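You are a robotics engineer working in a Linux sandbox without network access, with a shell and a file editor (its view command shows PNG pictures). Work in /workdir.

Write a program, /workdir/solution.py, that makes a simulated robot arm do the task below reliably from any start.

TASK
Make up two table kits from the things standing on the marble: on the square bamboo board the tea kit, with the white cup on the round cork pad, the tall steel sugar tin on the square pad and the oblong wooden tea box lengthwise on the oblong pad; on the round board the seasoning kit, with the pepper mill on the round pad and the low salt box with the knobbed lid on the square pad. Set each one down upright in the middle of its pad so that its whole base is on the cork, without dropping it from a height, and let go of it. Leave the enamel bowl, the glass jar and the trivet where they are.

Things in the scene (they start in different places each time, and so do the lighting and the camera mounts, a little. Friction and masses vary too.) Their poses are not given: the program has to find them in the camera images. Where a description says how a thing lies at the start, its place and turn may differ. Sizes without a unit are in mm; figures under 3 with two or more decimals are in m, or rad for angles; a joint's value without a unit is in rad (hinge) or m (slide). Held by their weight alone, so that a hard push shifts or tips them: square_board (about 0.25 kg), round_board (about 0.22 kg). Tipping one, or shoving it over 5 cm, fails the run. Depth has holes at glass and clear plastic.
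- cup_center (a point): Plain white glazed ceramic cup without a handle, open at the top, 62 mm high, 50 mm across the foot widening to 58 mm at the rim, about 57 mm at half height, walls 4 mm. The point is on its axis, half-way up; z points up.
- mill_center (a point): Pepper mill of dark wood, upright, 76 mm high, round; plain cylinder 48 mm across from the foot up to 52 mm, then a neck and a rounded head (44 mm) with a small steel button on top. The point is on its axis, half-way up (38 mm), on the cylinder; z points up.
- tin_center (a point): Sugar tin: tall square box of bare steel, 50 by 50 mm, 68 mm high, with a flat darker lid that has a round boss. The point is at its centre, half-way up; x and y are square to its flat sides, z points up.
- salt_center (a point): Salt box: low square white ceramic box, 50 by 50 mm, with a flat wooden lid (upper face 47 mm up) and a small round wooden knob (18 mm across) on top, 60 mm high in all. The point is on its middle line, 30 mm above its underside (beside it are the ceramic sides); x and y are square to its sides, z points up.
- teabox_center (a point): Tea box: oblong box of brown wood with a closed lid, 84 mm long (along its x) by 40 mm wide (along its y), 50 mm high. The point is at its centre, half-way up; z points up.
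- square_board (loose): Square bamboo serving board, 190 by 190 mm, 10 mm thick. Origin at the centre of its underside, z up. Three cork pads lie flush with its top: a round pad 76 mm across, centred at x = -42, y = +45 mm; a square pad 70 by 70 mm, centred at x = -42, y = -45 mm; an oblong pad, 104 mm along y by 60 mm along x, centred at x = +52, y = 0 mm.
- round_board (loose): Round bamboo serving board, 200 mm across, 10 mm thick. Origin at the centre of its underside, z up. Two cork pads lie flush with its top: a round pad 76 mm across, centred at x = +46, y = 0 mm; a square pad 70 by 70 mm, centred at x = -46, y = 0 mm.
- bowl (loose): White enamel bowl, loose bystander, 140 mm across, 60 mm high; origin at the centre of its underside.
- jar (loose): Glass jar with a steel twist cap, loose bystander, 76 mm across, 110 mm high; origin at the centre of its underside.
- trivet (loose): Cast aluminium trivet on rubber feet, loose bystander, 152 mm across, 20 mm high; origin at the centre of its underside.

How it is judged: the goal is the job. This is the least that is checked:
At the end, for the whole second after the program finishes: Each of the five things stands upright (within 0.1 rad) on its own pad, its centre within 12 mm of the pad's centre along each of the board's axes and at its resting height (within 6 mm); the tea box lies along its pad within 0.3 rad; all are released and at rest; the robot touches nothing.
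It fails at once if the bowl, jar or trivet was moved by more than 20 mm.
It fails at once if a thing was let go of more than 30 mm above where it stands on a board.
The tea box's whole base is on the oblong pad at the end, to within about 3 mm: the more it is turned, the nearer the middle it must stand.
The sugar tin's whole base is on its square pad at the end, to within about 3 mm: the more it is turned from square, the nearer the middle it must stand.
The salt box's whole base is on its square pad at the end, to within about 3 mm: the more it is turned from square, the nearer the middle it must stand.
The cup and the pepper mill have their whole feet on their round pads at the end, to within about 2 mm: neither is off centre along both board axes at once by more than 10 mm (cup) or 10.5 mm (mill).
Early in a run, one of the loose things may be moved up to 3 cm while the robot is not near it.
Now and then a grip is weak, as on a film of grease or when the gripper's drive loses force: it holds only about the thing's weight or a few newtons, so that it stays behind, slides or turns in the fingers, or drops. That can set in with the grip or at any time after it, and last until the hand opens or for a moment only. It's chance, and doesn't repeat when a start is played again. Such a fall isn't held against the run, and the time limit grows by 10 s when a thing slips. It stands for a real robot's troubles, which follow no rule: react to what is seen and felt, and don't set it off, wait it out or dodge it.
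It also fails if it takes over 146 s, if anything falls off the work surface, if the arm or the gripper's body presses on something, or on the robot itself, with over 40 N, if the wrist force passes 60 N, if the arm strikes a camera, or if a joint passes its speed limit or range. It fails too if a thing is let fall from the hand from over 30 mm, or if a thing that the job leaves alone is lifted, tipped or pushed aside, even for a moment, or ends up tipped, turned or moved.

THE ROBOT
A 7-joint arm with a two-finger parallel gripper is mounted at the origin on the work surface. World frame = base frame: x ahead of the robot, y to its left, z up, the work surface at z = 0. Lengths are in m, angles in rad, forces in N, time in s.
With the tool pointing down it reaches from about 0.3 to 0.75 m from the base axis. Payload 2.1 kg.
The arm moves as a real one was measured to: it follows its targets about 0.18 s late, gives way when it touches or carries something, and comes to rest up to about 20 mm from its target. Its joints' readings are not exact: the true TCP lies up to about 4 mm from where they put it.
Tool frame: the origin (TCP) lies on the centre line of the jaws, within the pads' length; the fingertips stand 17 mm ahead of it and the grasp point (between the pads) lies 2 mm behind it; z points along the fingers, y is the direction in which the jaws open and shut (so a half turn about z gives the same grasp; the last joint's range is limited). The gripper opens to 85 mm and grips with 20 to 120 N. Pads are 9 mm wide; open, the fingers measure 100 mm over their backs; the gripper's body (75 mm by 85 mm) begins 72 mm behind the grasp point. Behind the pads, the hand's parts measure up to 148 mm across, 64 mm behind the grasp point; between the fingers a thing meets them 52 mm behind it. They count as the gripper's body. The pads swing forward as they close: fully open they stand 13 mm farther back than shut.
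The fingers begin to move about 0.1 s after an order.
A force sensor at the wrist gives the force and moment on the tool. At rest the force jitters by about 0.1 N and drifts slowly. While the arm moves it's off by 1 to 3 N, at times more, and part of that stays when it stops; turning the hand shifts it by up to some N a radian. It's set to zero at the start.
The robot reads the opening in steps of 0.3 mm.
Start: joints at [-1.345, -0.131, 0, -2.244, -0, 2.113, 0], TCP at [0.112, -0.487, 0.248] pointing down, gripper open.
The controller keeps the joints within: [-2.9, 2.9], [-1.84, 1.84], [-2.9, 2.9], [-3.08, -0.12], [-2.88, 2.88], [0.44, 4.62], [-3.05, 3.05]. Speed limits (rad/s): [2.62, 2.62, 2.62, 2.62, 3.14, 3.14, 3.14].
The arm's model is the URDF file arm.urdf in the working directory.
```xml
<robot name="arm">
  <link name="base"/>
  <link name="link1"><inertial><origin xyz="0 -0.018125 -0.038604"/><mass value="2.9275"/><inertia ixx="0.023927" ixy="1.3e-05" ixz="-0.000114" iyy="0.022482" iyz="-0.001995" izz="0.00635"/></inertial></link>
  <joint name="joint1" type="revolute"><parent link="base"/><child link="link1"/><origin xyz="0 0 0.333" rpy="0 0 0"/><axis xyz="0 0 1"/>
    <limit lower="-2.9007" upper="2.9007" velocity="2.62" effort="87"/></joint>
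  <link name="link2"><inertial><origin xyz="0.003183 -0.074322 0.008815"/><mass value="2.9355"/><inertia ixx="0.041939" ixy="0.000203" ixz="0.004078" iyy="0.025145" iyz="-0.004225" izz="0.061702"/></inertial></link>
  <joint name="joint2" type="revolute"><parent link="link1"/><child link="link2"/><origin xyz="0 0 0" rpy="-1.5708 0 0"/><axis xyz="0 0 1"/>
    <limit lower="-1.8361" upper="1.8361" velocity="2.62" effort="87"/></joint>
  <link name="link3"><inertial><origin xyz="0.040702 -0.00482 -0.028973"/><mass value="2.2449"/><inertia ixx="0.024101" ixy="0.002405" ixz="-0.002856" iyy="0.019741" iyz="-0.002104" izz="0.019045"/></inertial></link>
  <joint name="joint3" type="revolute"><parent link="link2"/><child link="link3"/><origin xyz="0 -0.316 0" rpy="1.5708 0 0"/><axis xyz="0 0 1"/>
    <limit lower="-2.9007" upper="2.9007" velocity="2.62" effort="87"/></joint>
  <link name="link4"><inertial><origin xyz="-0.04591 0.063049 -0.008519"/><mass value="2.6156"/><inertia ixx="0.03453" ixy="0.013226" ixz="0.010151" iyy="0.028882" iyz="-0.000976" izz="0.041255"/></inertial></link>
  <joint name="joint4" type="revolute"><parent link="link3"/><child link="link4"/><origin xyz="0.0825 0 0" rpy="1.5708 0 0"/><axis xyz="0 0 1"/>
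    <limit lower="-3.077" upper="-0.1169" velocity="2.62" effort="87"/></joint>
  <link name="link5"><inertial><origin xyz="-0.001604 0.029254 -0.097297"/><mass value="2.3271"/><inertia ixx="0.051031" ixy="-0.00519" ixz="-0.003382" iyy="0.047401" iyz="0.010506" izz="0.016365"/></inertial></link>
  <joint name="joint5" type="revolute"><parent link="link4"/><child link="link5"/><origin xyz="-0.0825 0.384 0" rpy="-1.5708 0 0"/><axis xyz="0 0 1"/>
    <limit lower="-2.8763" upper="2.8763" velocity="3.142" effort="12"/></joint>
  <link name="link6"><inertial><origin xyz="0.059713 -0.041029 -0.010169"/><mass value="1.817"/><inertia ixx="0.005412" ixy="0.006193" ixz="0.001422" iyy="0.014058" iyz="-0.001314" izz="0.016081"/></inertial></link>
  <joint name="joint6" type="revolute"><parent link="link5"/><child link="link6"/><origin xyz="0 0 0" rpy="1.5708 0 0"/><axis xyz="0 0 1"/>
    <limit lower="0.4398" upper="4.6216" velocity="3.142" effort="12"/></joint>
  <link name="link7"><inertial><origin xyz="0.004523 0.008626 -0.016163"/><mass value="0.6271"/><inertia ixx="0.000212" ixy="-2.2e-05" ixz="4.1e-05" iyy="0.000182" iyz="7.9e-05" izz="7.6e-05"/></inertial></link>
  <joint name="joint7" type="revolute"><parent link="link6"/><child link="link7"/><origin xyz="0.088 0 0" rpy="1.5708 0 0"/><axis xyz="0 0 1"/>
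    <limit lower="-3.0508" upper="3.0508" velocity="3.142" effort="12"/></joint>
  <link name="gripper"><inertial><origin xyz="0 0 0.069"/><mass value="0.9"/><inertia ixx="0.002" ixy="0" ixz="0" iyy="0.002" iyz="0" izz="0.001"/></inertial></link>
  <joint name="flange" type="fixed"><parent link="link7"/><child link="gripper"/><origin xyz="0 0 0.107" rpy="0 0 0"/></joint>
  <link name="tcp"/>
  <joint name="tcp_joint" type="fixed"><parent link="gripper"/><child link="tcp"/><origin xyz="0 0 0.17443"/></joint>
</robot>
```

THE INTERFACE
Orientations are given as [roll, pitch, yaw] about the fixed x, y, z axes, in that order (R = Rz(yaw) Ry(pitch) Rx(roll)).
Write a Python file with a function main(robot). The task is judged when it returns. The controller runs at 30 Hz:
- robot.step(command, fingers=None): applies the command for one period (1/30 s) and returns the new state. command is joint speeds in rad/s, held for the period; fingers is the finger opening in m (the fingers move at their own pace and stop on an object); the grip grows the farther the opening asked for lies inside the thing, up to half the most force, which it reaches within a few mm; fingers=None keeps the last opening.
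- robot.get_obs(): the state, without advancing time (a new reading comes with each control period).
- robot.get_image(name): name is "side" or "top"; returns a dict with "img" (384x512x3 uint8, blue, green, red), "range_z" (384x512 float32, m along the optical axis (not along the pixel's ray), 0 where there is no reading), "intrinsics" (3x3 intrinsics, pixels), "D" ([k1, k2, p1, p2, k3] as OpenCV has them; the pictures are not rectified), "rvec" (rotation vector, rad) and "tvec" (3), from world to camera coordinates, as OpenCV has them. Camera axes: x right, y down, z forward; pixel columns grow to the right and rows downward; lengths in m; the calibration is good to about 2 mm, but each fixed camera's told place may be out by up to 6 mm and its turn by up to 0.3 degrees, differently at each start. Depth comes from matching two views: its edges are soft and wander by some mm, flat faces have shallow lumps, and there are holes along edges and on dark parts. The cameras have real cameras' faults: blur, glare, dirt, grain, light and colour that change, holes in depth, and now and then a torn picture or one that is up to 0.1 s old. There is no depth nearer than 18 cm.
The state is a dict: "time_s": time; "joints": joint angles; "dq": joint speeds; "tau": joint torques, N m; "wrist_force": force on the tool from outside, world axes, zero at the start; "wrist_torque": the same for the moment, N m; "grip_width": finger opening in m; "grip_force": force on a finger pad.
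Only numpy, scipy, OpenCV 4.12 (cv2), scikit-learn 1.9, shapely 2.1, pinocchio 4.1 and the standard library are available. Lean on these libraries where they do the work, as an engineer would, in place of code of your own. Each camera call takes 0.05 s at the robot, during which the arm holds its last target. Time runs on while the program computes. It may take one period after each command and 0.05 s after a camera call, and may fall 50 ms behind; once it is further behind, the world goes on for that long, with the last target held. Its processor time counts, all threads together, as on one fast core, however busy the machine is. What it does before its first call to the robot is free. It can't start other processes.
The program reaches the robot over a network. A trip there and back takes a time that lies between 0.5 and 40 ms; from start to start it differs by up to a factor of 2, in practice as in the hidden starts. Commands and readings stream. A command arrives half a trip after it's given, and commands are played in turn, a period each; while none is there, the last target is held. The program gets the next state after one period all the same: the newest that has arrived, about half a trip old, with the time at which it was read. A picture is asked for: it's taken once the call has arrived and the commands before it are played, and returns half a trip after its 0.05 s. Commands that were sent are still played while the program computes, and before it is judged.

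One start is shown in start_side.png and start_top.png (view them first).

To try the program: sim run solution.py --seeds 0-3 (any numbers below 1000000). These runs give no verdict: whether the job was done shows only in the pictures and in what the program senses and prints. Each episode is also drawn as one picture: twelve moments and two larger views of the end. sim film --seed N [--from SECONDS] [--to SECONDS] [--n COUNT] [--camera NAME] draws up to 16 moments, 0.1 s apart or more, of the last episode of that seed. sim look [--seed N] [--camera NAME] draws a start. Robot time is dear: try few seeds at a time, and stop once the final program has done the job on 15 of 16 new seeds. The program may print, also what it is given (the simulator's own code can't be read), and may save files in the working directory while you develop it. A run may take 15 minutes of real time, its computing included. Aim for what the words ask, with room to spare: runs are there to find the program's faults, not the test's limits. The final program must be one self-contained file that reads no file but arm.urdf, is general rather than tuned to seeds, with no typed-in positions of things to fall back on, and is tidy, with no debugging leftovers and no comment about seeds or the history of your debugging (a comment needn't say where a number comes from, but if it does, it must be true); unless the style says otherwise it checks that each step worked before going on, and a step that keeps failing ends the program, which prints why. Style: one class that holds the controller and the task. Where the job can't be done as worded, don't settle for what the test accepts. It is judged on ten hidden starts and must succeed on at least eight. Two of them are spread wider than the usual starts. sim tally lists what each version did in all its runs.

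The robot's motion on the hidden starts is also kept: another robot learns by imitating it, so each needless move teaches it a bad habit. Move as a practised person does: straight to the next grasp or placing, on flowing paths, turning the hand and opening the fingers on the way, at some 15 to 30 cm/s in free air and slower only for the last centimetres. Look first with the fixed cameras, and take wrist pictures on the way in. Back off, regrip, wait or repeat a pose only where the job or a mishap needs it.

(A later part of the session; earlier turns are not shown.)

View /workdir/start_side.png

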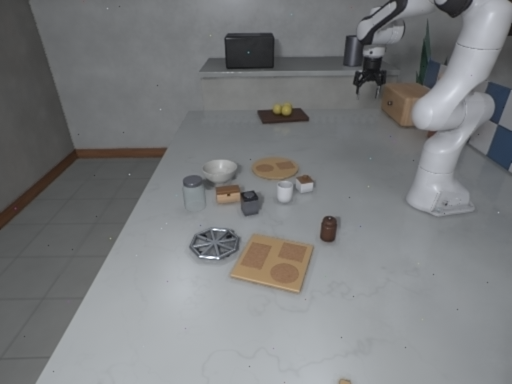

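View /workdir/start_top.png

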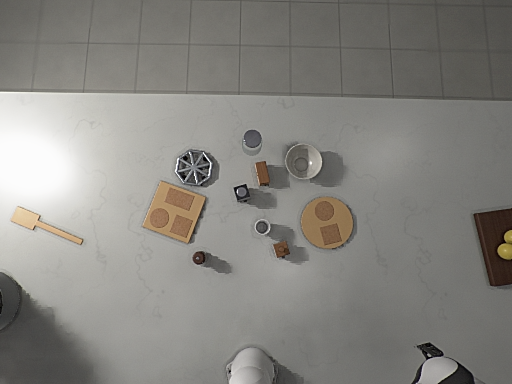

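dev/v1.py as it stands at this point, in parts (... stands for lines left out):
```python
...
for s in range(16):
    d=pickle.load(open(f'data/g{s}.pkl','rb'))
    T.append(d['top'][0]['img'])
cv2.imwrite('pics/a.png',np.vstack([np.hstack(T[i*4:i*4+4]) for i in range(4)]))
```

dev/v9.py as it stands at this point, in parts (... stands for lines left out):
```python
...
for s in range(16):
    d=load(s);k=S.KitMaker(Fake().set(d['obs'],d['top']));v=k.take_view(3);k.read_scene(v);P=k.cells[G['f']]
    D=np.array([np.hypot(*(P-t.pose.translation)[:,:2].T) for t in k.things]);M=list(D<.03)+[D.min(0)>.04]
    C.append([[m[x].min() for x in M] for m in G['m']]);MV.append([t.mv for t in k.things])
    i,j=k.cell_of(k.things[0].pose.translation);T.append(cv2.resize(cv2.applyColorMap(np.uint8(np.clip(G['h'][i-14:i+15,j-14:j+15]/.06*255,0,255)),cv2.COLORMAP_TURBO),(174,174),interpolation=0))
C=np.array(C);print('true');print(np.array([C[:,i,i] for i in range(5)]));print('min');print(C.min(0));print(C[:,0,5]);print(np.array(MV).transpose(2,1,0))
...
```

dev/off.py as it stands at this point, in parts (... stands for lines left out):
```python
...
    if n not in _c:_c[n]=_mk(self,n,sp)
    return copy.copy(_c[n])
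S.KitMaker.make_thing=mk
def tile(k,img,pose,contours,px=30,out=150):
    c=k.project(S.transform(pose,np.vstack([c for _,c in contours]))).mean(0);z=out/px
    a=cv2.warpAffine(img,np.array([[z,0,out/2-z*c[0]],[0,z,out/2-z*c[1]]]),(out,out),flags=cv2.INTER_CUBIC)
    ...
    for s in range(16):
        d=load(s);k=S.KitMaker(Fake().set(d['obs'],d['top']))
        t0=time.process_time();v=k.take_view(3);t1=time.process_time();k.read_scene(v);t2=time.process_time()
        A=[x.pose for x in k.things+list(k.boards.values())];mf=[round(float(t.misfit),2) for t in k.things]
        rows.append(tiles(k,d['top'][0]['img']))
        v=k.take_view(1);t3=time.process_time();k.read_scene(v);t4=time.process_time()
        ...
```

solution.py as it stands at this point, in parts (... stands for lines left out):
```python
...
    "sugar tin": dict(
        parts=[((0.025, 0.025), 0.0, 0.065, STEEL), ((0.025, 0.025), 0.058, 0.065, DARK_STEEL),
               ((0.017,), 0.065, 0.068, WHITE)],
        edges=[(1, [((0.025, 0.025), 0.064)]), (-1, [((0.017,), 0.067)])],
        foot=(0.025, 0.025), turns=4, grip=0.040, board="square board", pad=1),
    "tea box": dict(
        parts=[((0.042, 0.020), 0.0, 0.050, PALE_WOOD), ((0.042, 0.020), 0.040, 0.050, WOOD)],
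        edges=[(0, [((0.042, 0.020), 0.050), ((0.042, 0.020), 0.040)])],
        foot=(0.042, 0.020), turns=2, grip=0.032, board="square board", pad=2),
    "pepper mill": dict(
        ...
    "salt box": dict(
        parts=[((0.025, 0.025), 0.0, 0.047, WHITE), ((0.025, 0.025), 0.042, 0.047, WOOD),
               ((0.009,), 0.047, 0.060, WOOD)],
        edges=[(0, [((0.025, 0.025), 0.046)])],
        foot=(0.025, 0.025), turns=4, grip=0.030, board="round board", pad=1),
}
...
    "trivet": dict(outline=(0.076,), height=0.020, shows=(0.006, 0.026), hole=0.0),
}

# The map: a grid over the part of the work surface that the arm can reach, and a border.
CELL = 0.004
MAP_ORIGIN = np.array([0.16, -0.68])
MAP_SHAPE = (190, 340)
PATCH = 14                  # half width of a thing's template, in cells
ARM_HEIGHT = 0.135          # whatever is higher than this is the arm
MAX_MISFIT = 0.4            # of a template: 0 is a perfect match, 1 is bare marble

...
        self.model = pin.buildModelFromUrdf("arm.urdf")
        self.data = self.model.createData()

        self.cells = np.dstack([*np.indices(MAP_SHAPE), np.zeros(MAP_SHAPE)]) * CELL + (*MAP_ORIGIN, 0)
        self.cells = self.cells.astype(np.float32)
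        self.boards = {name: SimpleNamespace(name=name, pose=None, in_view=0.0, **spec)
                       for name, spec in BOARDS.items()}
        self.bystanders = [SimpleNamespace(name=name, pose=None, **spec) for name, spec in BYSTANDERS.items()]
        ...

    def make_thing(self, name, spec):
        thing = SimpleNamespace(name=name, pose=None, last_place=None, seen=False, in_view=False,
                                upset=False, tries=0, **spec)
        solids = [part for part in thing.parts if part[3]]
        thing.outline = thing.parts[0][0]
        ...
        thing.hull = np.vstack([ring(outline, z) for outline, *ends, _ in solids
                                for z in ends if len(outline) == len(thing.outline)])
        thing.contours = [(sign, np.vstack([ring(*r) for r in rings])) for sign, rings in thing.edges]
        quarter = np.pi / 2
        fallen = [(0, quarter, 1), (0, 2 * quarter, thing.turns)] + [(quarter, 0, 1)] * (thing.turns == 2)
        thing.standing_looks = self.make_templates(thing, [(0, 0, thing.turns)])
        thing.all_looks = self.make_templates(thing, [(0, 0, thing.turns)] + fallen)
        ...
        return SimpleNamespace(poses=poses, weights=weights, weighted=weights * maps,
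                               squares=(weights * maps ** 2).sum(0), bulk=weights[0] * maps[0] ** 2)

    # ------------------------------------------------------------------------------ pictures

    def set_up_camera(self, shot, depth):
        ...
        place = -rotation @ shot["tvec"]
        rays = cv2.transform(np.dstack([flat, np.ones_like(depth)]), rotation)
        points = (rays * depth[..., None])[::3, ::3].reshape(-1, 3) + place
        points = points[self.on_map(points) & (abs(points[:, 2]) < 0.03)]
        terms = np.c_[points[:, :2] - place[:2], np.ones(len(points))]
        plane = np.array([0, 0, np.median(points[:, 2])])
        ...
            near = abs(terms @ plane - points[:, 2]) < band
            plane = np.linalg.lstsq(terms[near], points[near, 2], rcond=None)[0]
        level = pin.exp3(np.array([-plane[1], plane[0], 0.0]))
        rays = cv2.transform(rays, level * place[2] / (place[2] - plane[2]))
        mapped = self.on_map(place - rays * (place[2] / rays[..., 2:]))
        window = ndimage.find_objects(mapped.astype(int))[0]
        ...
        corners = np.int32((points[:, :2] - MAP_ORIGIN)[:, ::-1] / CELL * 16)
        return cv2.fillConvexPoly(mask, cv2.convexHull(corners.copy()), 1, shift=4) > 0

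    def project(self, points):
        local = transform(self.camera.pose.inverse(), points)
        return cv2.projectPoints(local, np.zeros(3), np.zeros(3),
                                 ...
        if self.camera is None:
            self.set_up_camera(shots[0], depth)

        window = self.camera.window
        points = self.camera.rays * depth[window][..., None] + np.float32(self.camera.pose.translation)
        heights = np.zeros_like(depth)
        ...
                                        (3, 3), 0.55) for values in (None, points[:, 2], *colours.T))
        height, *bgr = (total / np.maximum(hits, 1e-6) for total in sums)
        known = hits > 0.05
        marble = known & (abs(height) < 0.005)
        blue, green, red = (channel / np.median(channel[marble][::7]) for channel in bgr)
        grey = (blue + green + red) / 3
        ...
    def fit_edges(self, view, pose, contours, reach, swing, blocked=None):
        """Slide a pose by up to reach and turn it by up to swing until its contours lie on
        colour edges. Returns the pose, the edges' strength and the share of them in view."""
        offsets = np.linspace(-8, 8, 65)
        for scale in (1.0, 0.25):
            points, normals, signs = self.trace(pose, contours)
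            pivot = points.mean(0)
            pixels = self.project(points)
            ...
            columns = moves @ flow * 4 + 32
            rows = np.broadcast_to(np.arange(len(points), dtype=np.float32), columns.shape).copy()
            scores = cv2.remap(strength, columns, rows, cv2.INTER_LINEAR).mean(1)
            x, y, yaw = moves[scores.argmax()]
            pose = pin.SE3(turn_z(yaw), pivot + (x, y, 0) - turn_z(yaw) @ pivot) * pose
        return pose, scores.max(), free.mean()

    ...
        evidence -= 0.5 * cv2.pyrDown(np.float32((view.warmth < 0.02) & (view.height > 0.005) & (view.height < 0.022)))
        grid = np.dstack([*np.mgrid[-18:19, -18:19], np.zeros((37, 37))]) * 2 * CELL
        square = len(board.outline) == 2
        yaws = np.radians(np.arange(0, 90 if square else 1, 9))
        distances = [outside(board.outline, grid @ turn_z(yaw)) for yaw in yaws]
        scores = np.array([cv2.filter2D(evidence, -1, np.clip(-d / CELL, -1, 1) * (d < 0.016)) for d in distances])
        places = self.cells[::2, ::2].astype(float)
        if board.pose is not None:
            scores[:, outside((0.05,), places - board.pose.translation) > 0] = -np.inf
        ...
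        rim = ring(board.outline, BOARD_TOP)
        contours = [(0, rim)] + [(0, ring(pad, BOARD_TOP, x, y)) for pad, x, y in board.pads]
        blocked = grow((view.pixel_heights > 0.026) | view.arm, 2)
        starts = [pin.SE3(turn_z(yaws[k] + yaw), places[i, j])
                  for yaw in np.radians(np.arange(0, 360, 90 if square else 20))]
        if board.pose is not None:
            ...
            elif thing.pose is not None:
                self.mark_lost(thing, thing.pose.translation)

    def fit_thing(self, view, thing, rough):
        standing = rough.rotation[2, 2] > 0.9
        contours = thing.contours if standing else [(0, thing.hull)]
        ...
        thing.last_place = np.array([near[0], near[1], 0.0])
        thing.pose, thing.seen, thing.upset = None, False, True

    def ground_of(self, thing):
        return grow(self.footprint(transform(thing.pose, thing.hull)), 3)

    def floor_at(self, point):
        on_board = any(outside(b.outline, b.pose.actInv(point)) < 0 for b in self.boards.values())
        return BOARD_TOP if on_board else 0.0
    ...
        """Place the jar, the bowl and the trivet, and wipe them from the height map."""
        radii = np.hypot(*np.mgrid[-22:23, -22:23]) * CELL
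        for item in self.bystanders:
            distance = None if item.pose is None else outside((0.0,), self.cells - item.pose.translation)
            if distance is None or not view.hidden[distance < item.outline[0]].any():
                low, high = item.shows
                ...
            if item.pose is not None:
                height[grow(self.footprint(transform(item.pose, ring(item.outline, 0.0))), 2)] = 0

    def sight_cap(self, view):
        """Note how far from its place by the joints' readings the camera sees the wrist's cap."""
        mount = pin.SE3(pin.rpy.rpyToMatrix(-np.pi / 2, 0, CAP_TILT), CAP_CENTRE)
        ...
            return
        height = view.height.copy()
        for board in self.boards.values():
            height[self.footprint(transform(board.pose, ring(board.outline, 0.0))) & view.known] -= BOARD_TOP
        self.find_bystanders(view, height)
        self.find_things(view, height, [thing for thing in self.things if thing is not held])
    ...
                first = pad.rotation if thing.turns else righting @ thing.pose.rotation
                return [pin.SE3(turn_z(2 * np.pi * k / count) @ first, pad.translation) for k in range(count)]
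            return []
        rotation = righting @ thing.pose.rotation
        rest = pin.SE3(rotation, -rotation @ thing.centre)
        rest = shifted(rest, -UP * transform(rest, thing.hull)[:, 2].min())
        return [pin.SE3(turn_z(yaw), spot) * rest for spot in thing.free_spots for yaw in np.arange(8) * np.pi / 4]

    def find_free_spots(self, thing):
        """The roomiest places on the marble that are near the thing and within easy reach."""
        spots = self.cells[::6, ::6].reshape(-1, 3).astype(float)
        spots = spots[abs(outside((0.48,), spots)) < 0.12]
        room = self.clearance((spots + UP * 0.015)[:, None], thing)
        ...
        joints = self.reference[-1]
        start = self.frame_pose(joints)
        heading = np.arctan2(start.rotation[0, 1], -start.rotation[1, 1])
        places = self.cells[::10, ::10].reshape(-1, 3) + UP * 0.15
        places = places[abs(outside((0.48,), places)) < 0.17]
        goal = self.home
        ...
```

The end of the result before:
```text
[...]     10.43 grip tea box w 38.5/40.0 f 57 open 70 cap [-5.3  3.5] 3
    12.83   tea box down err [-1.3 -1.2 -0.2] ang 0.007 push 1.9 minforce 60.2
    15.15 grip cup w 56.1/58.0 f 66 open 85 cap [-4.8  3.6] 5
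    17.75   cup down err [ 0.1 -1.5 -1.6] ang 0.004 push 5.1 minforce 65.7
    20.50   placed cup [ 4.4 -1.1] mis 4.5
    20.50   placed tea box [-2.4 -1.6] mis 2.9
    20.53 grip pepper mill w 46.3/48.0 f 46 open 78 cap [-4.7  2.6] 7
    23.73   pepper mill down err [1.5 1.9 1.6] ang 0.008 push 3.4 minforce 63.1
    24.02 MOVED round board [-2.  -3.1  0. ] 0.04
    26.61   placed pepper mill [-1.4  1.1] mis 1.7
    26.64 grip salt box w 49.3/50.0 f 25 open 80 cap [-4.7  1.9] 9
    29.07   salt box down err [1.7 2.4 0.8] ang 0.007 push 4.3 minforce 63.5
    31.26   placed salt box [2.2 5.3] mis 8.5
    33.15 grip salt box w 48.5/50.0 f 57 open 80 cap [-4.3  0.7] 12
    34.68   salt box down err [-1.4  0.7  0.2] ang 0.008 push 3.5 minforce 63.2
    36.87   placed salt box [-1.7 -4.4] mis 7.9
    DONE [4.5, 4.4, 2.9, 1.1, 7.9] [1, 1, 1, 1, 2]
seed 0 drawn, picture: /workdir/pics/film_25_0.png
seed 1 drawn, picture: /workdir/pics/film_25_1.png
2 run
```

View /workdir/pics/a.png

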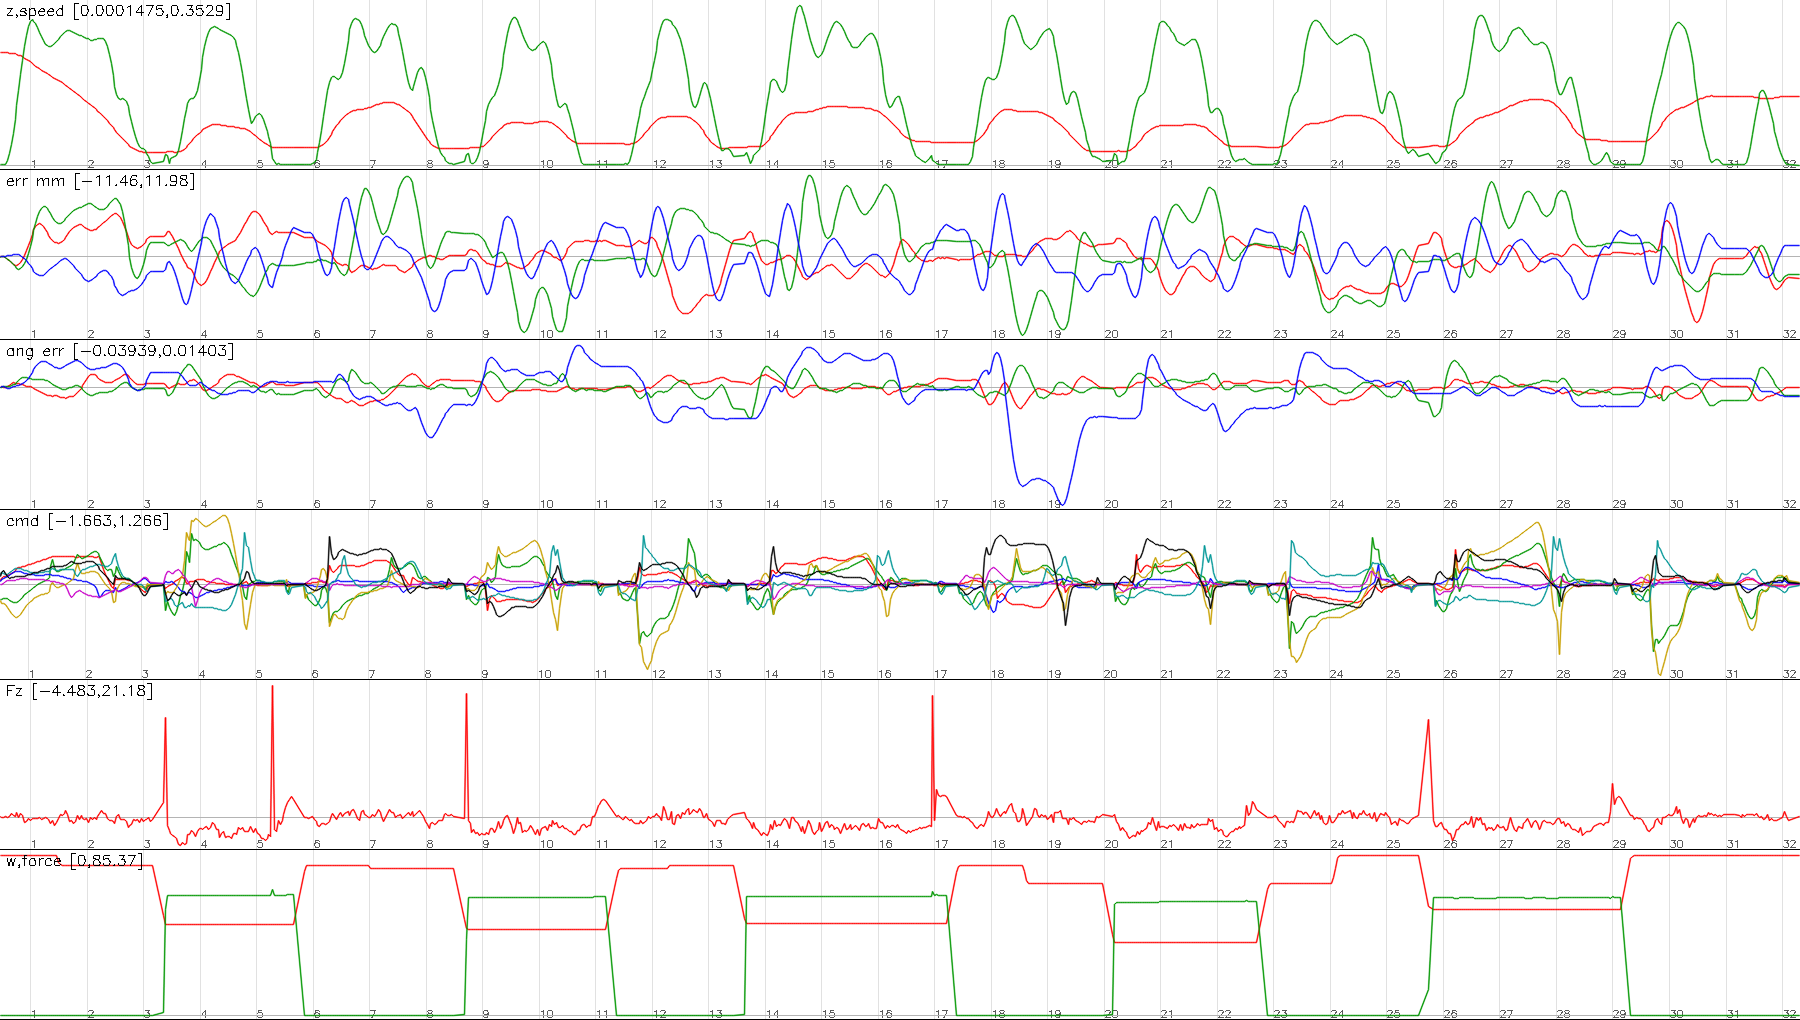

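```bash
cd /workdir; cat > dev/rep.py <<'E'
from off import *
import pinocchio as pin
def replay(s,cb):
    log,views,ev,caps=pickle.load(open(f'data/r{s}.pkl','rb'));k=S.KitMaker(Fake().set(views[0][0],views[0][1]))
    for n,(st,shots,old,new,held) in enumerate(views):
        shots=[x for x in shots if x['intrinsics'][0,0]<320]
        k.state=st;k.robot.set(st,shots)
        for i,t in enumerate(k.things):
            if n and not np.array_equal(old[i],views[n-1][3][i]):
                t.pose=None if old[i] is None else pin.SE3(old[i]);t.seen=False;t.upset|=old[i] is None
        v=k.take_view(len(shots));k.read_scene(v,next((t for t in k.things if t.name==held),None));cb(k,v,n,shots)
    return k
if __name__=='__main__':
    mt=S.KitMaker.match_templates;ft=S.KitMaker.fit_thing;G={}
    def m2(view,h,free,things): r=mt(view,h,free,things);G['m']=r[0].copy();G['f']=free;G['h']=h;return r
    def f2(self,view,t,rough): ft(self,view,t,rough);t.rough=rough
    S.KitMaker.match_templates=staticmethod(m2);S.KitMaker.fit_thing=f2
    rows=[]
    for s in sys.argv[1:]:
        def cb(k,v,n,shots):
            G['img']=shots[0]['img']
            print(n,[f"{t.name[:3]} {((t.rough.translation-k.pad_pose(t).translation)[:2]*1e3).round()}>{((t.pose.translation-k.pad_pose(t).translation)[:2]*1e3).round()}" for t in k.things if t.in_view and t.pose.translation[2]>.005])
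        k=replay(s,cb);print(G['m'].min(1).round(2));rows.append(tiles(k,G['img'],200))
        T=[]
        for t in k.things:
            i,j=k.cell_of(k.pad_pose(t).translation);T.append(cv2.resize(cv2.applyColorMap(np.uint8(np.clip(G['h'][i-14:i+15,j-14:j+15][::-1,::-1]/.08*255,0,255)),cv2.COLORMAP_TURBO),(200,200),interpolation=0))
        rows.append(np.hstack(T+[T[0]*0]*2))
    cv2.imwrite('pics/a.png',np.vstack(rows))
E
python3 dev/rep.py 0 1
```

View /workdir/pics/a.png

```text
0 []
1 []
2 []
3 ['sal [ 6. -2.]>[-3. -4.]']
4 []
5 ['pep [ 3. -1.]>[3. 2.]', 'sal [ 6. -2.]>[3. 2.]']
6 ['pep [ 3. -1.]>[3. 2.]', 'sal [ 6. -2.]>[7. 4.]']
7 ['sug [4. 6.]>[3. 2.]', 'pep [ 3. -1.]>[3. 3.]', 'sal [ 6. -2.]>[-3. -3.]']
8 ['pep [ 3. -1.]>[3. 3.]', 'sal [ 6. -2.]>[4. 2.]']
9 ['sug [-0.  2.]>[3. 2.]', 'tea [4. 3.]>[0. 0.]', 'pep [ 3. -1.]>[3. 2.]', 'sal [ 6. -2.]>[4. 2.]']
10 ['tea [3. 5.]>[-6.  6.]', 'pep [ 3. -1.]>[3. 2.]', 'sal [ 6. -2.]>[4. 2.]']
11 ['sug [-0.  2.]>[3. 2.]', 'tea [4. 3.]>[ 0. -0.]', 'pep [ 3. -1.]>[3. 2.]', 'sal [ 6. -2.]>[4. 2.]']
12 ['cup [-14. -12.]>[-4. -5.]', 'sug [4. 6.]>[3. 2.]', 'tea [4. 3.]>[0. 1.]', 'pep [ 3. -1.]>[3. 2.]', 'sal [ 6. -2.]>[4. 2.]']
[0.12 0.11 0.07 0.08 0.06]
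0 []
1 []
2 []
3 ['sug [ 6. -1.]>[4. 0.]']
4 []
5 []
6 []
7 ['cup [ 1. -6.]>[ 4. -1.]', 'sug [ 2. -5.]>[4. 0.]', 'tea [ 1. -7.]>[-2. -2.]']
8 ['cup [ 1. -6.]>[ 4. -1.]', 'sug [ 6. -1.]>[4. 0.]', 'tea [ 1. -7.]>[-2. -2.]']
9 ['cup [ 1. -6.]>[ 4. -1.]', 'sug [ 2. -5.]>[4. 0.]', 'tea [ 1. -7.]>[-2. -2.]', 'pep [2. 3.]>[-1.  1.]']
10 ['cup [ 1. -6.]>[ 4. -1.]', 'sug [ 2. -5.]>[4. 0.]', 'tea [ 1. -7.]>[-2. -2.]']
11 ['cup [ 1. -6.]>[ 4. -1.]', 'sug [ 2. -5.]>[4. 0.]', 'tea [ 1. -7.]>[-2. -2.]', 'pep [3. 3.]>[1. 1.]', 'sal [ 9. 10.]>[2. 5.]']
12 ['cup [ 1. -6.]>[ 4. -1.]', 'sug [ 2. -5.]>[4. 0.]', 'tea [ 1. -7.]>[-2. -2.]', 'sal [ 9. 10.]>[2. 5.]']
13 ['cup [ 1. -6.]>[ 4. -1.]', 'sug [ 6. -1.]>[4. 0.]', 'tea [ 1. -7.]>[-2. -2.]']
14 ['cup [ 1. -6.]>[ 4. -1.]', 'sug [ 6. -1.]>[4. 0.]', 'tea [ 1. -7.]>[-2. -2.]', 'pep [2. 3.]>[-0.  1.]', 'sal [2. 3.]>[-2. -4.]']
[0.09 0.12 0.06 0.05 0.05]
```

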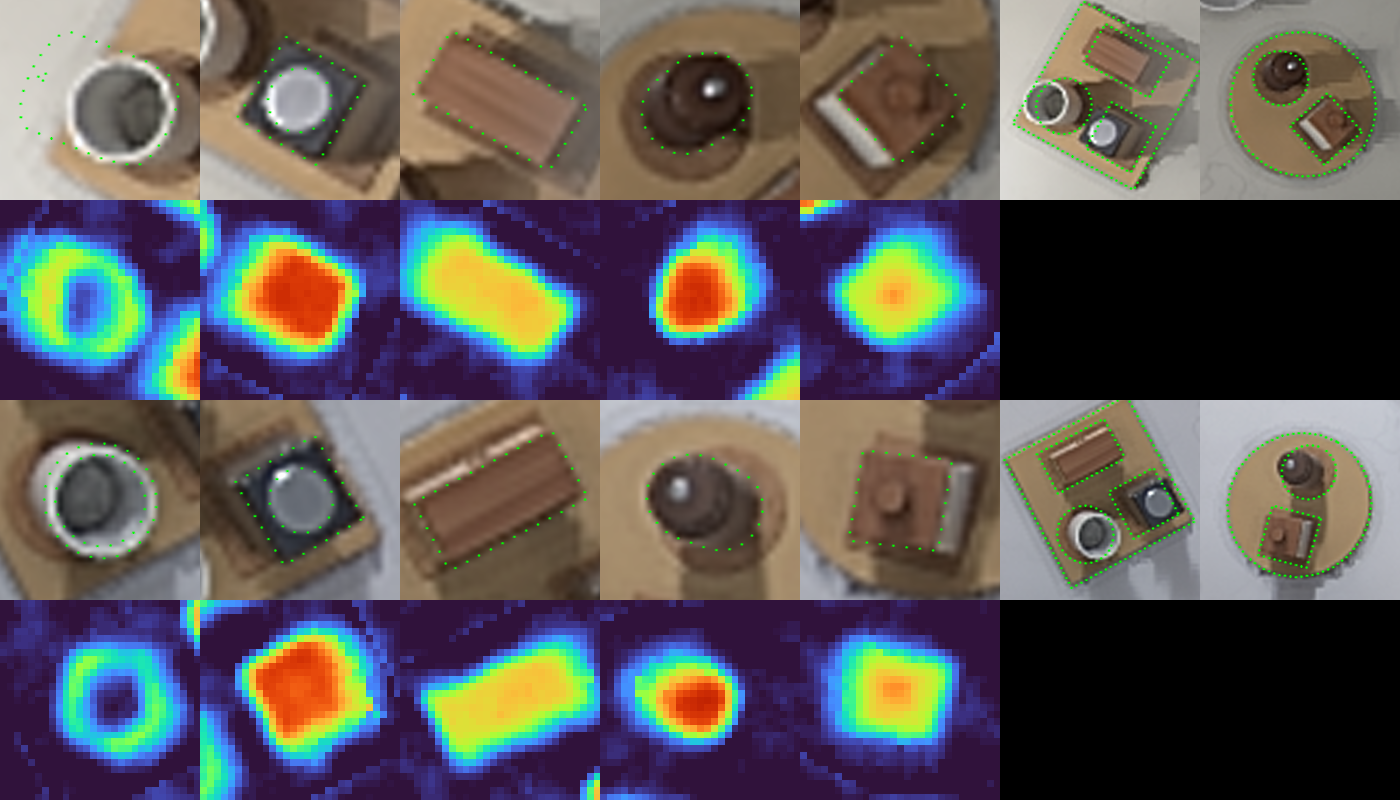

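```bash
cd /workdir; python3 - <<'E'
def sub(s,a,b,new):
    i=s.index(a);j=s.index(b,i);return s[:i]+new+s[j:]
def rep(s,a,b):
    assert a in s,a
    return s.replace(a,b)
open('dev/ed.py','w').write('''def sub(s,a,b,new):
    i=s.index(a);j=s.index(b,i);return s[:i]+new+s[j:]
def rep(s,a,b):
    assert a in s,a
    return s.replace(a,b)
''')
s=open('solution.py').read()
s=rep(s,"edges=[(0, [((0.042, 0.020), 0.050), ((0.042, 0.020), 0.040)])]","edges=[(1, [((0.042, 0.020), 0.050), ((0.042, 0.020), 0.041)]),\n               (0, [((0.042, 0.020), 0.050), ((0.042, 0.020), 0.0)])]")
s=rep(s,"edges=[(0, [((0.025, 0.025), 0.046)])]","edges=[(1, [((0.0245, 0.0245), 0.047), ((0.0245, 0.0245), 0.042)]),\n               (0, [((0.025, 0.025), 0.046), ((0.025, 0.025), 0.0)])]")
s=rep(s,"(1, [((0.025, 0.025), 0.064)])","(1, [((0.025, 0.025), 0.064), ((0.025, 0.025), 0.058)])")
s=sub(s,"# The map:","MAP_SHAPE =",'''# The map: the picture as it falls on a level grid, half-way up the things, over the arm's reach.
CELL = 0.004
MAP_ORIGIN = np.array([0.16, -0.68, 0.035])
''')
s=rep(s,"ARM_HEIGHT = 0.135 ","SLANT_STEP = 0.12           # templates are drawn for lines of sight whose slopes differ by this\nARM_HEIGHT = 0.135 ")
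s=rep(s,"* CELL + (*MAP_ORIGIN, 0)\n        self.cells = self.cells.astype(np.float32)\n","* CELL + MAP_ORIGIN\n")
s=sub(s,"        quarter = np.pi / 2\n","    # ------------------------------------------------------------------------------ pictures",'''        voxels = np.moveaxis(np.mgrid[-0.045:0.045:72j, -0.032:0.032:52j, -0.002:0.08:66j], 0, -1)
        labels = np.zeros(voxels.shape[:3], int)
        for i, (outline, bottom, top, colour) in enumerate(thing.parts, 1):
            inside = (outside(outline, voxels) < 0) & (voxels[..., 2] > bottom) & (voxels[..., 2] < top)
            labels[inside] = i if colour else 0
        skin = (labels > 0) & ~ndimage.binary_erosion(labels > 0)
        thing.skin = voxels[skin]
        thing.colours = np.array([part[3] or WHITE for part in thing.parts])[labels[skin] - 1]
        for slant in product(range(-2, 3), range(-4, 5)):
            self.templates(thing, slant)
        return thing

    @staticmethod
    def resting(thing, rotation):
        """The thing, turned by rotation, resting on the work surface with its centre over the origin."""
        pose = pin.SE3(rotation, -rotation @ thing.centre)
        return shifted(pose, -UP * transform(pose, thing.hull)[:, 2].min())

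    def templates(self, thing, slant):
        """The map (height, warmth, lightness) around a thing seen at a slant, at every 10 degrees
        of yaw: standing and, once it has had a mishap, also lying and upside down."""
        key = (*slant, thing.upset)
        if key in thing.drawn:
            return thing.drawn[key]
        rests = [(0, 0, thing.turns)]
        if thing.upset:
            rests += [(0, 90, 1), (0, 180, thing.turns)] + [(90, 0, 1)] * (thing.turns == 2)
        size = 2 * PATCH + 1
        poses, maps, weights = [], [], []
        for roll, pitch, turns in rests:
            rest = self.resting(thing, pin.rpy.rpyToMatrix(np.radians([roll, pitch, 0])))
            order = np.argsort(transform(rest, thing.skin)[:, 2])
            skin = transform(rest, thing.skin[order])
            values = np.float32(np.r_[np.c_[skin[:, 2], thing.colours[order]], [(0, *WHITE)]])
            shear = np.outer(skin[:, 2] - MAP_ORIGIN[2], slant) * SLANT_STEP
            for yaw in np.radians(np.arange(0, 360 // turns if turns else 1, 10)):
                i, j = np.clip((skin @ turn_z(yaw)[:2].T + shear) * 2 / CELL + size, 0, 2 * size - 1).astype(int).T
                topmost = np.full((2 * size, 2 * size), -1)
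                np.maximum.at(topmost, (i, j), np.arange(len(skin)))
                picture = cv2.resize(values[topmost], (size, size), interpolation=cv2.INTER_AREA)
                body = ndimage.binary_fill_holes(picture[..., 0] > 0.015)
                poses.append(pin.SE3(turn_z(yaw), np.zeros(3)) * rest)
                maps.append(cv2.GaussianBlur(picture, (0, 0), 1.7))
                weights.append(np.dstack([grow(body, 3), body * 0.1 ** 2, body * 0.025 ** 2]))
        maps, weights = (np.float32(a).transpose(3, 1, 2, 0).reshape(3, size ** 2, -1) for a in (maps, weights))
        # The weighted squared difference, as factors of (known, the map, the map squared).
        factors = np.vstack([(weights * maps ** 2).sum(0), *(-2 * weights * maps), *weights])
        thing.drawn[key] = SimpleNamespace(poses=poses, factors=factors, bulk=weights[0] * maps[0] ** 2)
        return thing.drawn[key]

''')
s=rep(s,"upset=False, tries=0,","upset=False, tries=0, drawn={},")
s=sub(s,"        points = points[self.on_map(points)","        terms =","""        half = np.array(MAP_SHAPE) * CELL / 2
        points = points[(outside(half, points[:, :2] - MAP_ORIGIN[:2] - half) < 0) & (abs(points[:, 2]) < 0.03)]
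""")
s=sub(s,"        rays = cv2.transform(rays, level","    def project",'''        self.camera = SimpleNamespace(pose=pin.SE3(level @ rotation, place), place=place,
                                      descent=np.float32(rays @ level[2] * place[2] / (place[2] - plane[2])),
                                      intrinsics=shot["intrinsics"], distortion=shot["D"])
        self.camera.map_pixels = cv2.initUndistortRectifyMap(
            shot["intrinsics"], shot["D"], self.camera.pose.rotation,
            np.linalg.inv(np.column_stack([(0, CELL, 0), (CELL, 0, 0), MAP_ORIGIN - place])),
            MAP_SHAPE[::-1], cv2.CV_32FC2)[0]

    def slide(self, points, z):
        """Points moved along the camera's lines of sight to the height z."""
        rays = points - self.camera.place
        return self.camera.place + rays * (z - self.camera.place[2]) / rays[..., 2:]

    def shadow(self, pose, points, border=0):
        """The cells of the map that the hull of some points covers, and a border."""
        cells = (self.slide(transform(pose, points), MAP_ORIGIN[2]) - MAP_ORIGIN) / CELL
        hull = cv2.convexHull(np.int32(cells[:, 1::-1] * 16).copy())
        return grow(cv2.fillConvexPoly(np.zeros(MAP_SHAPE, np.uint8), hull, 1, shift=4), border)

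    def cells_around(self, point, radius):
        return self.shadow(pin.SE3(np.eye(3), point), ring((radius,), 0.0))

''')
s=sub(s,"        window = self.camera.window","        marble = known",'''        def to_map(picture, mode=cv2.INTER_NEAREST):
            return cv2.remap(np.float32(picture), self.camera.map_pixels, None, mode)

        heights = (self.camera.descent * depth + np.float32(self.camera.place[2])) * (depth > 0)
        arm = heights > ARM_HEIGHT
        hand = self.project(transform(self.hand_pose(), self.hand_points(self.state["grip_width"])))
        arm = grow(cv2.fillConvexPoly(np.uint8(arm), cv2.convexHull(np.int32(hand)), 1), 3)
        known = to_map((depth > 0) & ~arm) > 0
        height = to_map(heights) * known
        bgr = cv2.split(to_map(image, cv2.INTER_LINEAR))
''')
s=rep(s,"""            x, y, yaw = moves[scores.argmax()]
""","""            strayed = ((moves[:, :2] + (pose.translation - origin)[:2]) ** 2).sum(1)
            x, y, yaw = moves[(scores * (1 - 0.04 * strayed / reach ** 2)).argmax()]
""")
s=rep(s,"        offsets = np.linspace(-8, 8, 65)\n","        offsets = np.linspace(-8, 8, 65)\n        origin = pose.translation.copy()\n")
s=rep(s,"places = self.cells[::2, ::2].astype(float)","places = self.slide(self.cells[::2, ::2], BOARD_TOP) - UP * BOARD_TOP")
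s=sub(s,"        starts = [pin.SE3(turn_z(yaws[k]","    def fit_thing",'''        if board.pose is None:
            starts = [pin.SE3(turn_z(yaws[k] + yaw), places[i, j])
                      for yaw in np.radians(np.arange(0, 360, 90 if square else 20))]
            to_beat = 0.0
        else:
            starts = [board.pose, pin.SE3(board.pose.rotation, places[i, j])]
            to_beat = 1.2 * self.fit_edges(view, board.pose, contours, 0.001, 0.0, blocked)[1]
        pose, strength, in_view = max((self.fit_edges(view, start, contours, 0.008, 0.16, blocked)
                                       for start in starts), key=lambda fit: fit[1])
        if in_view > 0.3 and strength > to_beat:
            board.pose = pose

    def match_templates(self, view, height, free, things):
        """For each thing and free cell, the least misfit and the pose of the template that has it."""
        known = np.float32(view.known)
        layers = [known * cv2.GaussianBlur(layer * known, (0, 0), blur)
                  / np.maximum(cv2.GaussianBlur(known, (0, 0), blur), 1e-3)
                  for layer, blur in ((height, 1.2), (view.warmth, 1.6), (view.lightness, 1.6))]
        layers = np.pad([known, *layers, *np.square(layers)], ((0, 0), (PATCH, PATCH), (PATCH, PATCH)))
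        size = 2 * PATCH + 1
        windows = sliding_window_view(layers, (7, size, size))[0]
        cells = np.argwhere(free)
        rays = self.cells[free] - self.camera.place
        slants = np.rint(-rays[:, :2] / rays[:, 2:] / SLANT_STEP).astype(int)
        misfits = np.empty((len(things), len(cells)))
        poses = {}
        for slant in np.unique(slants, axis=0):
            group = np.flatnonzero((slants == slant).all(1))
            patches = windows[tuple(cells[group].T)].reshape(len(group), -1)
            for t, thing in enumerate(things):
                drawn = self.templates(thing, slant)
                misfit = patches @ drawn.factors / (patches[:, :size ** 2] @ drawn.bulk + 1e-9)
                misfits[t, group] = misfit.min(1)
                poses.update({(t, i): drawn.poses[k] for i, k in zip(group, misfit.argmin(1))})
        return misfits, poses

    def find_things(self, view, height, things):
        """Share out the best-matching places among the things. A thing whose place is hidden
        is taken to be still there; one that is gone from its place loses its pose."""
        free = (cv2.blur(height, (15, 15)) > 0.010) & ~grow(view.hidden, 7)
        sought, ranges = [], []
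        for thing in things:
            thing.in_view = False
            if thing.pose is not None and (self.shadow(thing.pose, thing.hull, 3) & view.hidden).any():
                free &= ~self.cells_around(thing.pose.act(thing.centre), 0.04)
            else:
                sought.append(thing)
                ranges.append(free if thing.pose is None else self.cells_around(thing.pose.act(thing.centre), 0.042))
        free &= np.any(ranges, axis=0)
        places = self.cells[free]
        misfits, poses = self.match_templates(view, height, free, sought)
        for misfit, within in zip(misfits, ranges):
            misfit[~within[free]] = 1.0

        sites, best = [], misfits.min(0, initial=1.0)
        while best.min(initial=1.0) < MAX_MISFIT:
            distance = outside((0.0,), places - places[best.argmin()])
            sites.append(np.where((distance < 0.02) & (best < MAX_MISFIT), misfits, 1.0))
            best[distance < 0.04] = 1.0
        costs = np.reshape([site.min(1) for site in sites], (len(sites), len(sought)))
        for site, t in zip(*linear_sum_assignment(np.minimum(costs, MAX_MISFIT))):
            if costs[site, t] < MAX_MISFIT:
                i = sites[site][t].argmin()
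                foot = self.slide(places[i], MAP_ORIGIN[2] + self.floor_at(places[i])) - UP * MAP_ORIGIN[2]
                self.fit_thing(view, sought[t], shifted(poses[t, i], foot))
        for thing in sought:
            if thing.pose is not None and not thing.in_view:
                self.mark_lost(thing, thing.pose.translation)

''')
s=sub(s,"    def ground_of","    def floor_at","")
s=sub(s,"            distance = None if item.pose","    def sight_cap",'''            solid = np.vstack([ring(item.outline, z) for z in (item.height / 2, item.height)])
            if item.pose is None or not view.hidden[self.shadow(item.pose, solid)].any():
                low, high = item.shows
                body = (radii >= item.hole) & (radii < item.outline[0])
                kernel = 1.5 * body - 0.5 * (radii < item.outline[0] + 0.012)
                scores = cv2.filter2D(np.float32((height > low) & (height < high)), -1, kernel / body.sum())
                if item.pose is not None:
                    scores *= self.cells_around(item.pose.act(UP * item.height), 0.045)
                if scores.max() > 0.3:
                    top = self.slide(self.cells.reshape(-1, 3)[scores.argmax()], item.height)
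                    item.pose = pin.SE3(np.eye(3), top - UP * item.height)
            if item.pose is not None:
                height[self.shadow(item.pose, solid, 2)] = 0

''')
s=rep(s,"self.footprint(transform(board.pose, ring(board.outline, 0.0)))","self.shadow(board.pose, ring(board.outline, BOARD_TOP))")
s=sub(s,"        rotation = righting @ thing.pose.rotation\n","        return [pin.SE3(turn_z(yaw), spot)","        rest = self.resting(thing, righting @ thing.pose.rotation)\n")
s=rep(s,"self.cells[::6, ::6].reshape(-1, 3).astype(float)","self.cells[::6, ::6].reshape(-1, 3) * (1, 1, 0)")
s=rep(s,"self.cells[::10, ::10].reshape(-1, 3) + UP","self.cells[::10, ::10].reshape(-1, 3) * (1, 1, 0) + UP")
s=rep(s,"yaws = np.radians(np.arange(0, 90 if square else 1, 9))","yaws = np.radians(np.arange(0, 90 if square else 1, 9))\n        if board.pose is not None:\n            yaws = pin.log3(board.pose.rotation)[2:]")
open('solution.py','w').write(s)
for f in('dev/rep.py','dev/v9.py'):
    t=open(f).read().replace("def m2(view,h,free,things): r=mt(view,","def m2(self,view,h,free,things): r=mt(self,view,").replace("staticmethod(m2)","m2")
    t=t.replace("k.cell_of(","cell_of(").replace("m[x].min()","m[x].min(initial=1)");open(f,'w').write(t)
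t=open('dev/off.py').read().replace("def tile(k","def cell_of(p): return np.rint((p-S.MAP_ORIGIN)[:2]/S.CELL).astype(int)\ndef tile(k").replace("mf=[round(float(t.misfit),2) for t in k.things]","mf=''");open('dev/off.py','w').write(t)
E
rm -r src; python3 dev/v9.py | head -19; python3 dev/off.py | cut -c1-110; python3 dev/rep.py 0 1 | grep -v '\[\]'
```

```bash
cd /workdir; cat > dev/armsim.py <<'E'
from off import *
import pinocchio as pin
np.set_printoptions(precision=2,suppress=True,linewidth=170)
m=pin.buildModelFromUrdf('arm.urdf');d=m.createData();G=m.getFrameId('gripper')
from scipy.optimize import least_squares
X=[]
for s in sys.argv[1:]:
    log=pickle.load(open(f'data/r{s}.pkl','rb'))[0]
    g=lambda k:np.array([l[0][k] for l in log]);t=g('time_s');q=g('joints');dq=g('dq');tau=g('tau');qt=np.array([l[2] for l in log]);ddq=np.gradient(dq,t,axis=0)
    ok=S.ndimage.maximum_filter1d(np.r_[0,np.diff(t)],9)<.04
    tg=np.array([pin.computeGeneralizedGravity(m,d,a).copy() for a in q]);J=np.array([pin.computeFrameJacobian(m,d,a,G,pin.LOCAL_WORLD_ALIGNED) for a in q])
    dyn=np.array([pin.rnea(m,d,a,b,c).copy() for a,b,c in zip(q,dq,ddq)])
    def res(x):
        Kx=np.r_[[x[0]]*3,[x[1]]*3];Dx=np.r_[[x[2]]*3,[x[3]]*3]
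        e=np.array([np.interp(t-x[4],t,qt[:,j]) for j in range(7)]).T-q
        return (x[5:12]*e+np.einsum('nij,ni->nj',J,Kx*np.einsum('nij,nj->ni',J,e)-Dx*np.einsum('nij,nj->ni',J,dq))-x[12:19]*dq+x[19:26]-(tau-tg))[ok].ravel()
    r=least_squares(res,np.r_[400,15,37,2,.05,40,30,50,25,35,25,10,4,6,5,5,3,2,1,np.zeros(7)],loss='soft_l1',f_scale=.1,x_scale='jac');print(r.x[:4],r.x[4]*30,r.x[5:].reshape(3,7),r.fun.std())
    for j in range(7):
        k=(abs(dq[:,j])>.02)&ok&(g('grip_force')<1);print(j,np.linalg.lstsq(np.c_[np.sign(dq[k,j]),dq[k,j],ddq[k,j],np.ones(k.sum())],(tau-dyn)[k,j],rcond=None)[0])
E
python3 dev/armsim.py 0 1
```

```text
true
[[0.13 0.11 0.15 0.22 0.16 0.23 0.17 0.15 0.09 0.18 0.09 0.19 0.12 0.08 0.18 0.21]
 [0.02 0.02 0.03 0.02 0.03 0.03 0.02 0.02 0.01 0.02 0.02 0.01 0.02 0.02 0.01 0.02]
 [0.15 0.02 0.03 0.03 0.03 0.02 0.04 0.03 0.02 0.02 0.02 0.07 0.02 0.02 0.03 0.01]
 [0.06 0.04 0.02 0.05 0.03 0.02 0.02 0.03 0.04 0.03 0.03 0.03 0.06 0.02 0.03 0.03]
 [0.06 0.03 0.03 0.01 0.03 0.02 0.02 0.02 0.03 0.03 0.03 0.02 0.03 0.04 0.03 0.02]]
min
[[0.08 0.84 0.72 0.8  0.46 0.66]
 [0.42 0.01 0.2  0.1  0.12 0.51]
 [0.5  0.37 0.01 0.34 0.2  0.55]
 [0.51 0.19 0.17 0.02 0.07 0.51]
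 [0.43 0.32 0.17 0.13 0.01 0.53]]
[0.83 0.66 1.   1.   0.7  0.9  0.95 0.87 0.97 0.94 0.98 0.89 0.68 0.83 0.91 0.95]
[[[1.12 2.5  4.61 2.   2.   3.   2.55 2.12 4.   1.12 3.35 5.66 4.47 1.58 2.   1.12]
  [3.53 0.   1.11 0.71 1.5  2.12 3.35 3.05 1.   1.8  2.07 3.53 1.8  0.71 2.91 4.13]
  [3.18 2.12 2.49 2.86 1.59 0.02 2.52 5.06 3.49 2.   4.47 2.23 1.12 2.5  3.89 2.06]
  [2.   3.61 4.12 1.   1.   2.   3.04 2.24 1.8  5.41 1.   2.   4.3  1.12 1.12 3.35]
  [3.04 1.1  4.02 3.53 2.41 4.29 1.   1.5  2.13 2.49 4.   1.8  1.58 1.41 3.92 0.7 ]]

0 [0.05 0.28 0.01 0.11]  ['0.0/0.0', '0.5/0.0', '0.0/0.0', '0.0/0.0', '0.0/0.0', '0.0/0.0', '0.0/0.0']
1 [0.03 0.27 0.01 0.1 ]  ['0.5/0.0', '0.0/0.0', '0.0/0.0', '0.0/0.0', '0.0/0.0', '0.0/0.0', '0.0/0.0']
2 [0.03 0.25 0.01 0.11]  ['0.0/0.0', '0.0/0.0', '0.5/0.7', '0.0/0.0', '0.5/0.0', '0.0/0.0', '0.0/0.0']
3 [0.03 0.23 0.01 0.1 ]  ['0.0/0.0', '0.0/0.0', '0.0/0.0', '0.0/0.0', '0.5/0.0', '0.0/0.0', '0.0/0.0']
4 [0.03 0.23 0.01 0.1 ]  ['0.0/0.0', '0.5/0.0', '0.0/0.0', '0.0/0.0', '0.0/0.0', '0.0/0.0', '0.0/0.0']
5 [0.03 0.27 0.01 0.11]  ['0.0/0.0', '0.0/0.0', '0.0/0.0', '0.0/0.0', '0.5/1.0', '0.0/0.0', '0.0/0.0']
6 [0.03 0.29 0.01 0.11]  ['0.5/0.0', '0.5/0.0', '0.5/0.7', '0.0/0.0', '0.0/0.0', '0.0/0.0', '0.0/0.0']
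7 [0.03 0.24 0.01 0.09]  ['0.0/0.0', '0.0/0.0', '0.1/0.0', '0.0/0.0', '0.0/0.0', '0.0/0.0', '0.0/0.0']
8 [0.03 0.25 0.01 0.1 ]  ['0.0/0.0', '0.0/0.0', '0.0/0.0', '0.0/0.0', '0.7/1.0', '0.0/0.0', '0.0/0.0']
9 [0.02 0.22 0.01 0.07]  ['0.0/0.0', '0.0/0.0', '0.0/0.0', '0.0/0.0', '0.0/0.0', '0.0/0.0', '0.0/0.0']
10 [0.03 0.21 0.01 0.1 ]  ['0.0/0.0', '0.0/0.0', '0.0/0.0', '0.0/0.0', '0.0/0.0', '0.0/0.0', '0.0/0.0']
11 [0.02 0.23 0.02 0.1 ]  ['0.0/0.0', '0.7/1.8', '1.0/0.7', '0.0/0.0', '0.0/1.8', '0.0/0.0', '0.0/0.0']
12 [0.03 0.25 0.01 0.11]  ['0.0/0.0', '0.0/0.0', '0.0/0.0', '0.0/0.0', '0.0/0.0', '0.0/0.0', '0.0/0.0']
13 [0.03 0.27 0.01 0.12]  ['0.5/0.0', '0.0/0.0', '0.5/0.0', '0.0/0.0', '0.0/0.0', '0.0/0.0', '0.0/0.0']
14 [0.03 0.27 0.02 0.13]  ['0.0/0.0', '0.0/0.0', '0.5/0.7', '0.0/0.0', '0.5/2.8', '0.0/0.0', '0.0/0.0']
15 [0.03 0.29 0.01 0.11]  ['0.0/0.0', '0.0/0.0', '0.7/0.0', '0.0/0.0', '0.0/0.0', '0.0/0.0', '0.0/0.0']
3 ['sal [5. 0.]>[5. 0.]']
5 ['pep [1. 1.]>[2. 2.]', 'sal [5. 0.]>[4. 1.]']
6 ['pep [5. 1.]>[3. 2.]', 'sal [5. 0.]>[5. 0.]']
7 ['sug [ 3. -1.]>[3. 3.]', 'pep [1. 1.]>[3. 2.]', 'sal [5. 0.]>[5. 0.]']
8 ['pep [5. 1.]>[3. 2.]', 'sal [5. 0.]>[5. 0.]']
9 ['sug [ 3. -1.]>[3. 3.]', 'tea [2. 3.]>[-5.  2.]', 'pep [5. 1.]>[3. 1.]', 'sal [5. 0.]>[5. 0.]']
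10 ['sug [3. 3.]>[3. 3.]', 'pep [1. 1.]>[3. 2.]', 'sal [5. 4.]>[5. 0.]']
11 ['cup [1. 3.]>[0. 1.]', 'sug [ 3. -1.]>[3. 3.]', 'tea [2. 3.]>[-0. -1.]', 'pep [5. 1.]>[3. 1.]', 'sal [5. 0.]>[5. 0.]']
12 ['cup [1. 3.]>[0. 1.]', 'sug [ 3. -1.]>[3. 3.]', 'tea [2. 3.]>[-0. -1.]', 'pep [1. 1.]>[3. 2.]', 'sal [5. 0.]>[5. 0.]']
[0.1  0.03 0.04 0.03 0.03]
3 ['sug [7. 1.]>[ 4. -0.]']
7 ['cup [ 6. -0.]>[ 4. -1.]', 'sug [ 7. -2.]>[ 4. -0.]', 'tea [ 1. -1.]>[-4. -2.]']
8 ['cup [ 2. -0.]>[ 4. -1.]', 'sug [7. 1.]>[ 4. -1.]', 'tea [ 1. -1.]>[-4. -2.]']
9 ['cup [ 2. -0.]>[ 4. -1.]', 'sug [7. 1.]>[ 4. -1.]', 'tea [ 1. -1.]>[-4. -2.]', 'pep [ 1. -1.]>[-1. -0.]']
10 ['cup [ 2. -0.]>[ 4. -1.]', 'sug [7. 1.]>[ 4. -1.]', 'tea [ 1. -1.]>[-4. -2.]']
11 ['cup [ 2. -0.]>[ 4. -1.]', 'sug [ 7. -2.]>[ 4. -0.]', 'tea [ 1. -1.]>[-4. -2.]', 'pep [ 1. -1.]>[-0. -0.]', 'sal [6. 2.]>[2. 1.]']
12 ['cup [ 2. -0.]>[ 4. -1.]', 'sug [7. 1.]>[ 4. -1.]', 'tea [ 1. -1.]>[-4. -2.]', 'sal [6. 2.]>[2. 1.]']
13 ['cup [ 2. -0.]>[ 4. -1.]', 'sug [7. 1.]>[ 4. -1.]', 'tea [ 1. -1.]>[-4. -2.]']
14 ['cup [ 2. -0.]>[ 4. -1.]', 'sug [7. 1.]>[ 4. -1.]', 'tea [ 1. -1.]>[-4. -2.]', 'pep [ 1. -1.]>[-1. -0.]', 'sal [ 2. -2.]>[-1. -4.]']
[0.18 0.04 0.03 0.03 0.03]
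```

```text
[402.24  16.79  32.92   2.13] 1.896557971981904 [[41.22 29.32 53.81 25.76 35.39 24.92  8.95]
 [ 4.94  5.93  7.93  5.88  3.18  2.11  1.05]
 [-0.04 -0.27 -0.03  0.34 -0.01  0.08  0.03]] 0.20782129137863078
0 [ 0.91  1.32  0.32 -0.57]
1 [ 1.3   0.58  0.31 -1.66]
2 [ 1.1   0.2   0.09 -0.29]
3 [0.89 0.07 0.06 1.1 ]
4 [0.85 0.21 0.06 0.07]
5 [0.5  0.03 0.07 0.17]
6 [0.47 0.11 0.04 0.01]
[409.87  15.52  34.79   1.95] 1.9309994971922708 [[40.68 29.69 52.69 25.45 35.88 25.28  9.2 ]
 [ 4.7   5.98  7.23  5.76  3.16  2.19  0.98]
 [-0.   -0.23 -0.    0.35 -0.01  0.09  0.03]] 0.180275528659123
0 [ 1.01  0.97  0.32 -0.66]
1 [ 1.24  0.32  0.21 -1.58]
2 [ 0.98 -0.55  0.19 -0.21]
3 [0.98 0.11 0.12 1.08]
4 [ 0.86 -0.07  0.07  0.07]
5 [ 0.57 -0.07  0.06  0.08]
6 [ 0.49 -0.    0.03  0.02]
```

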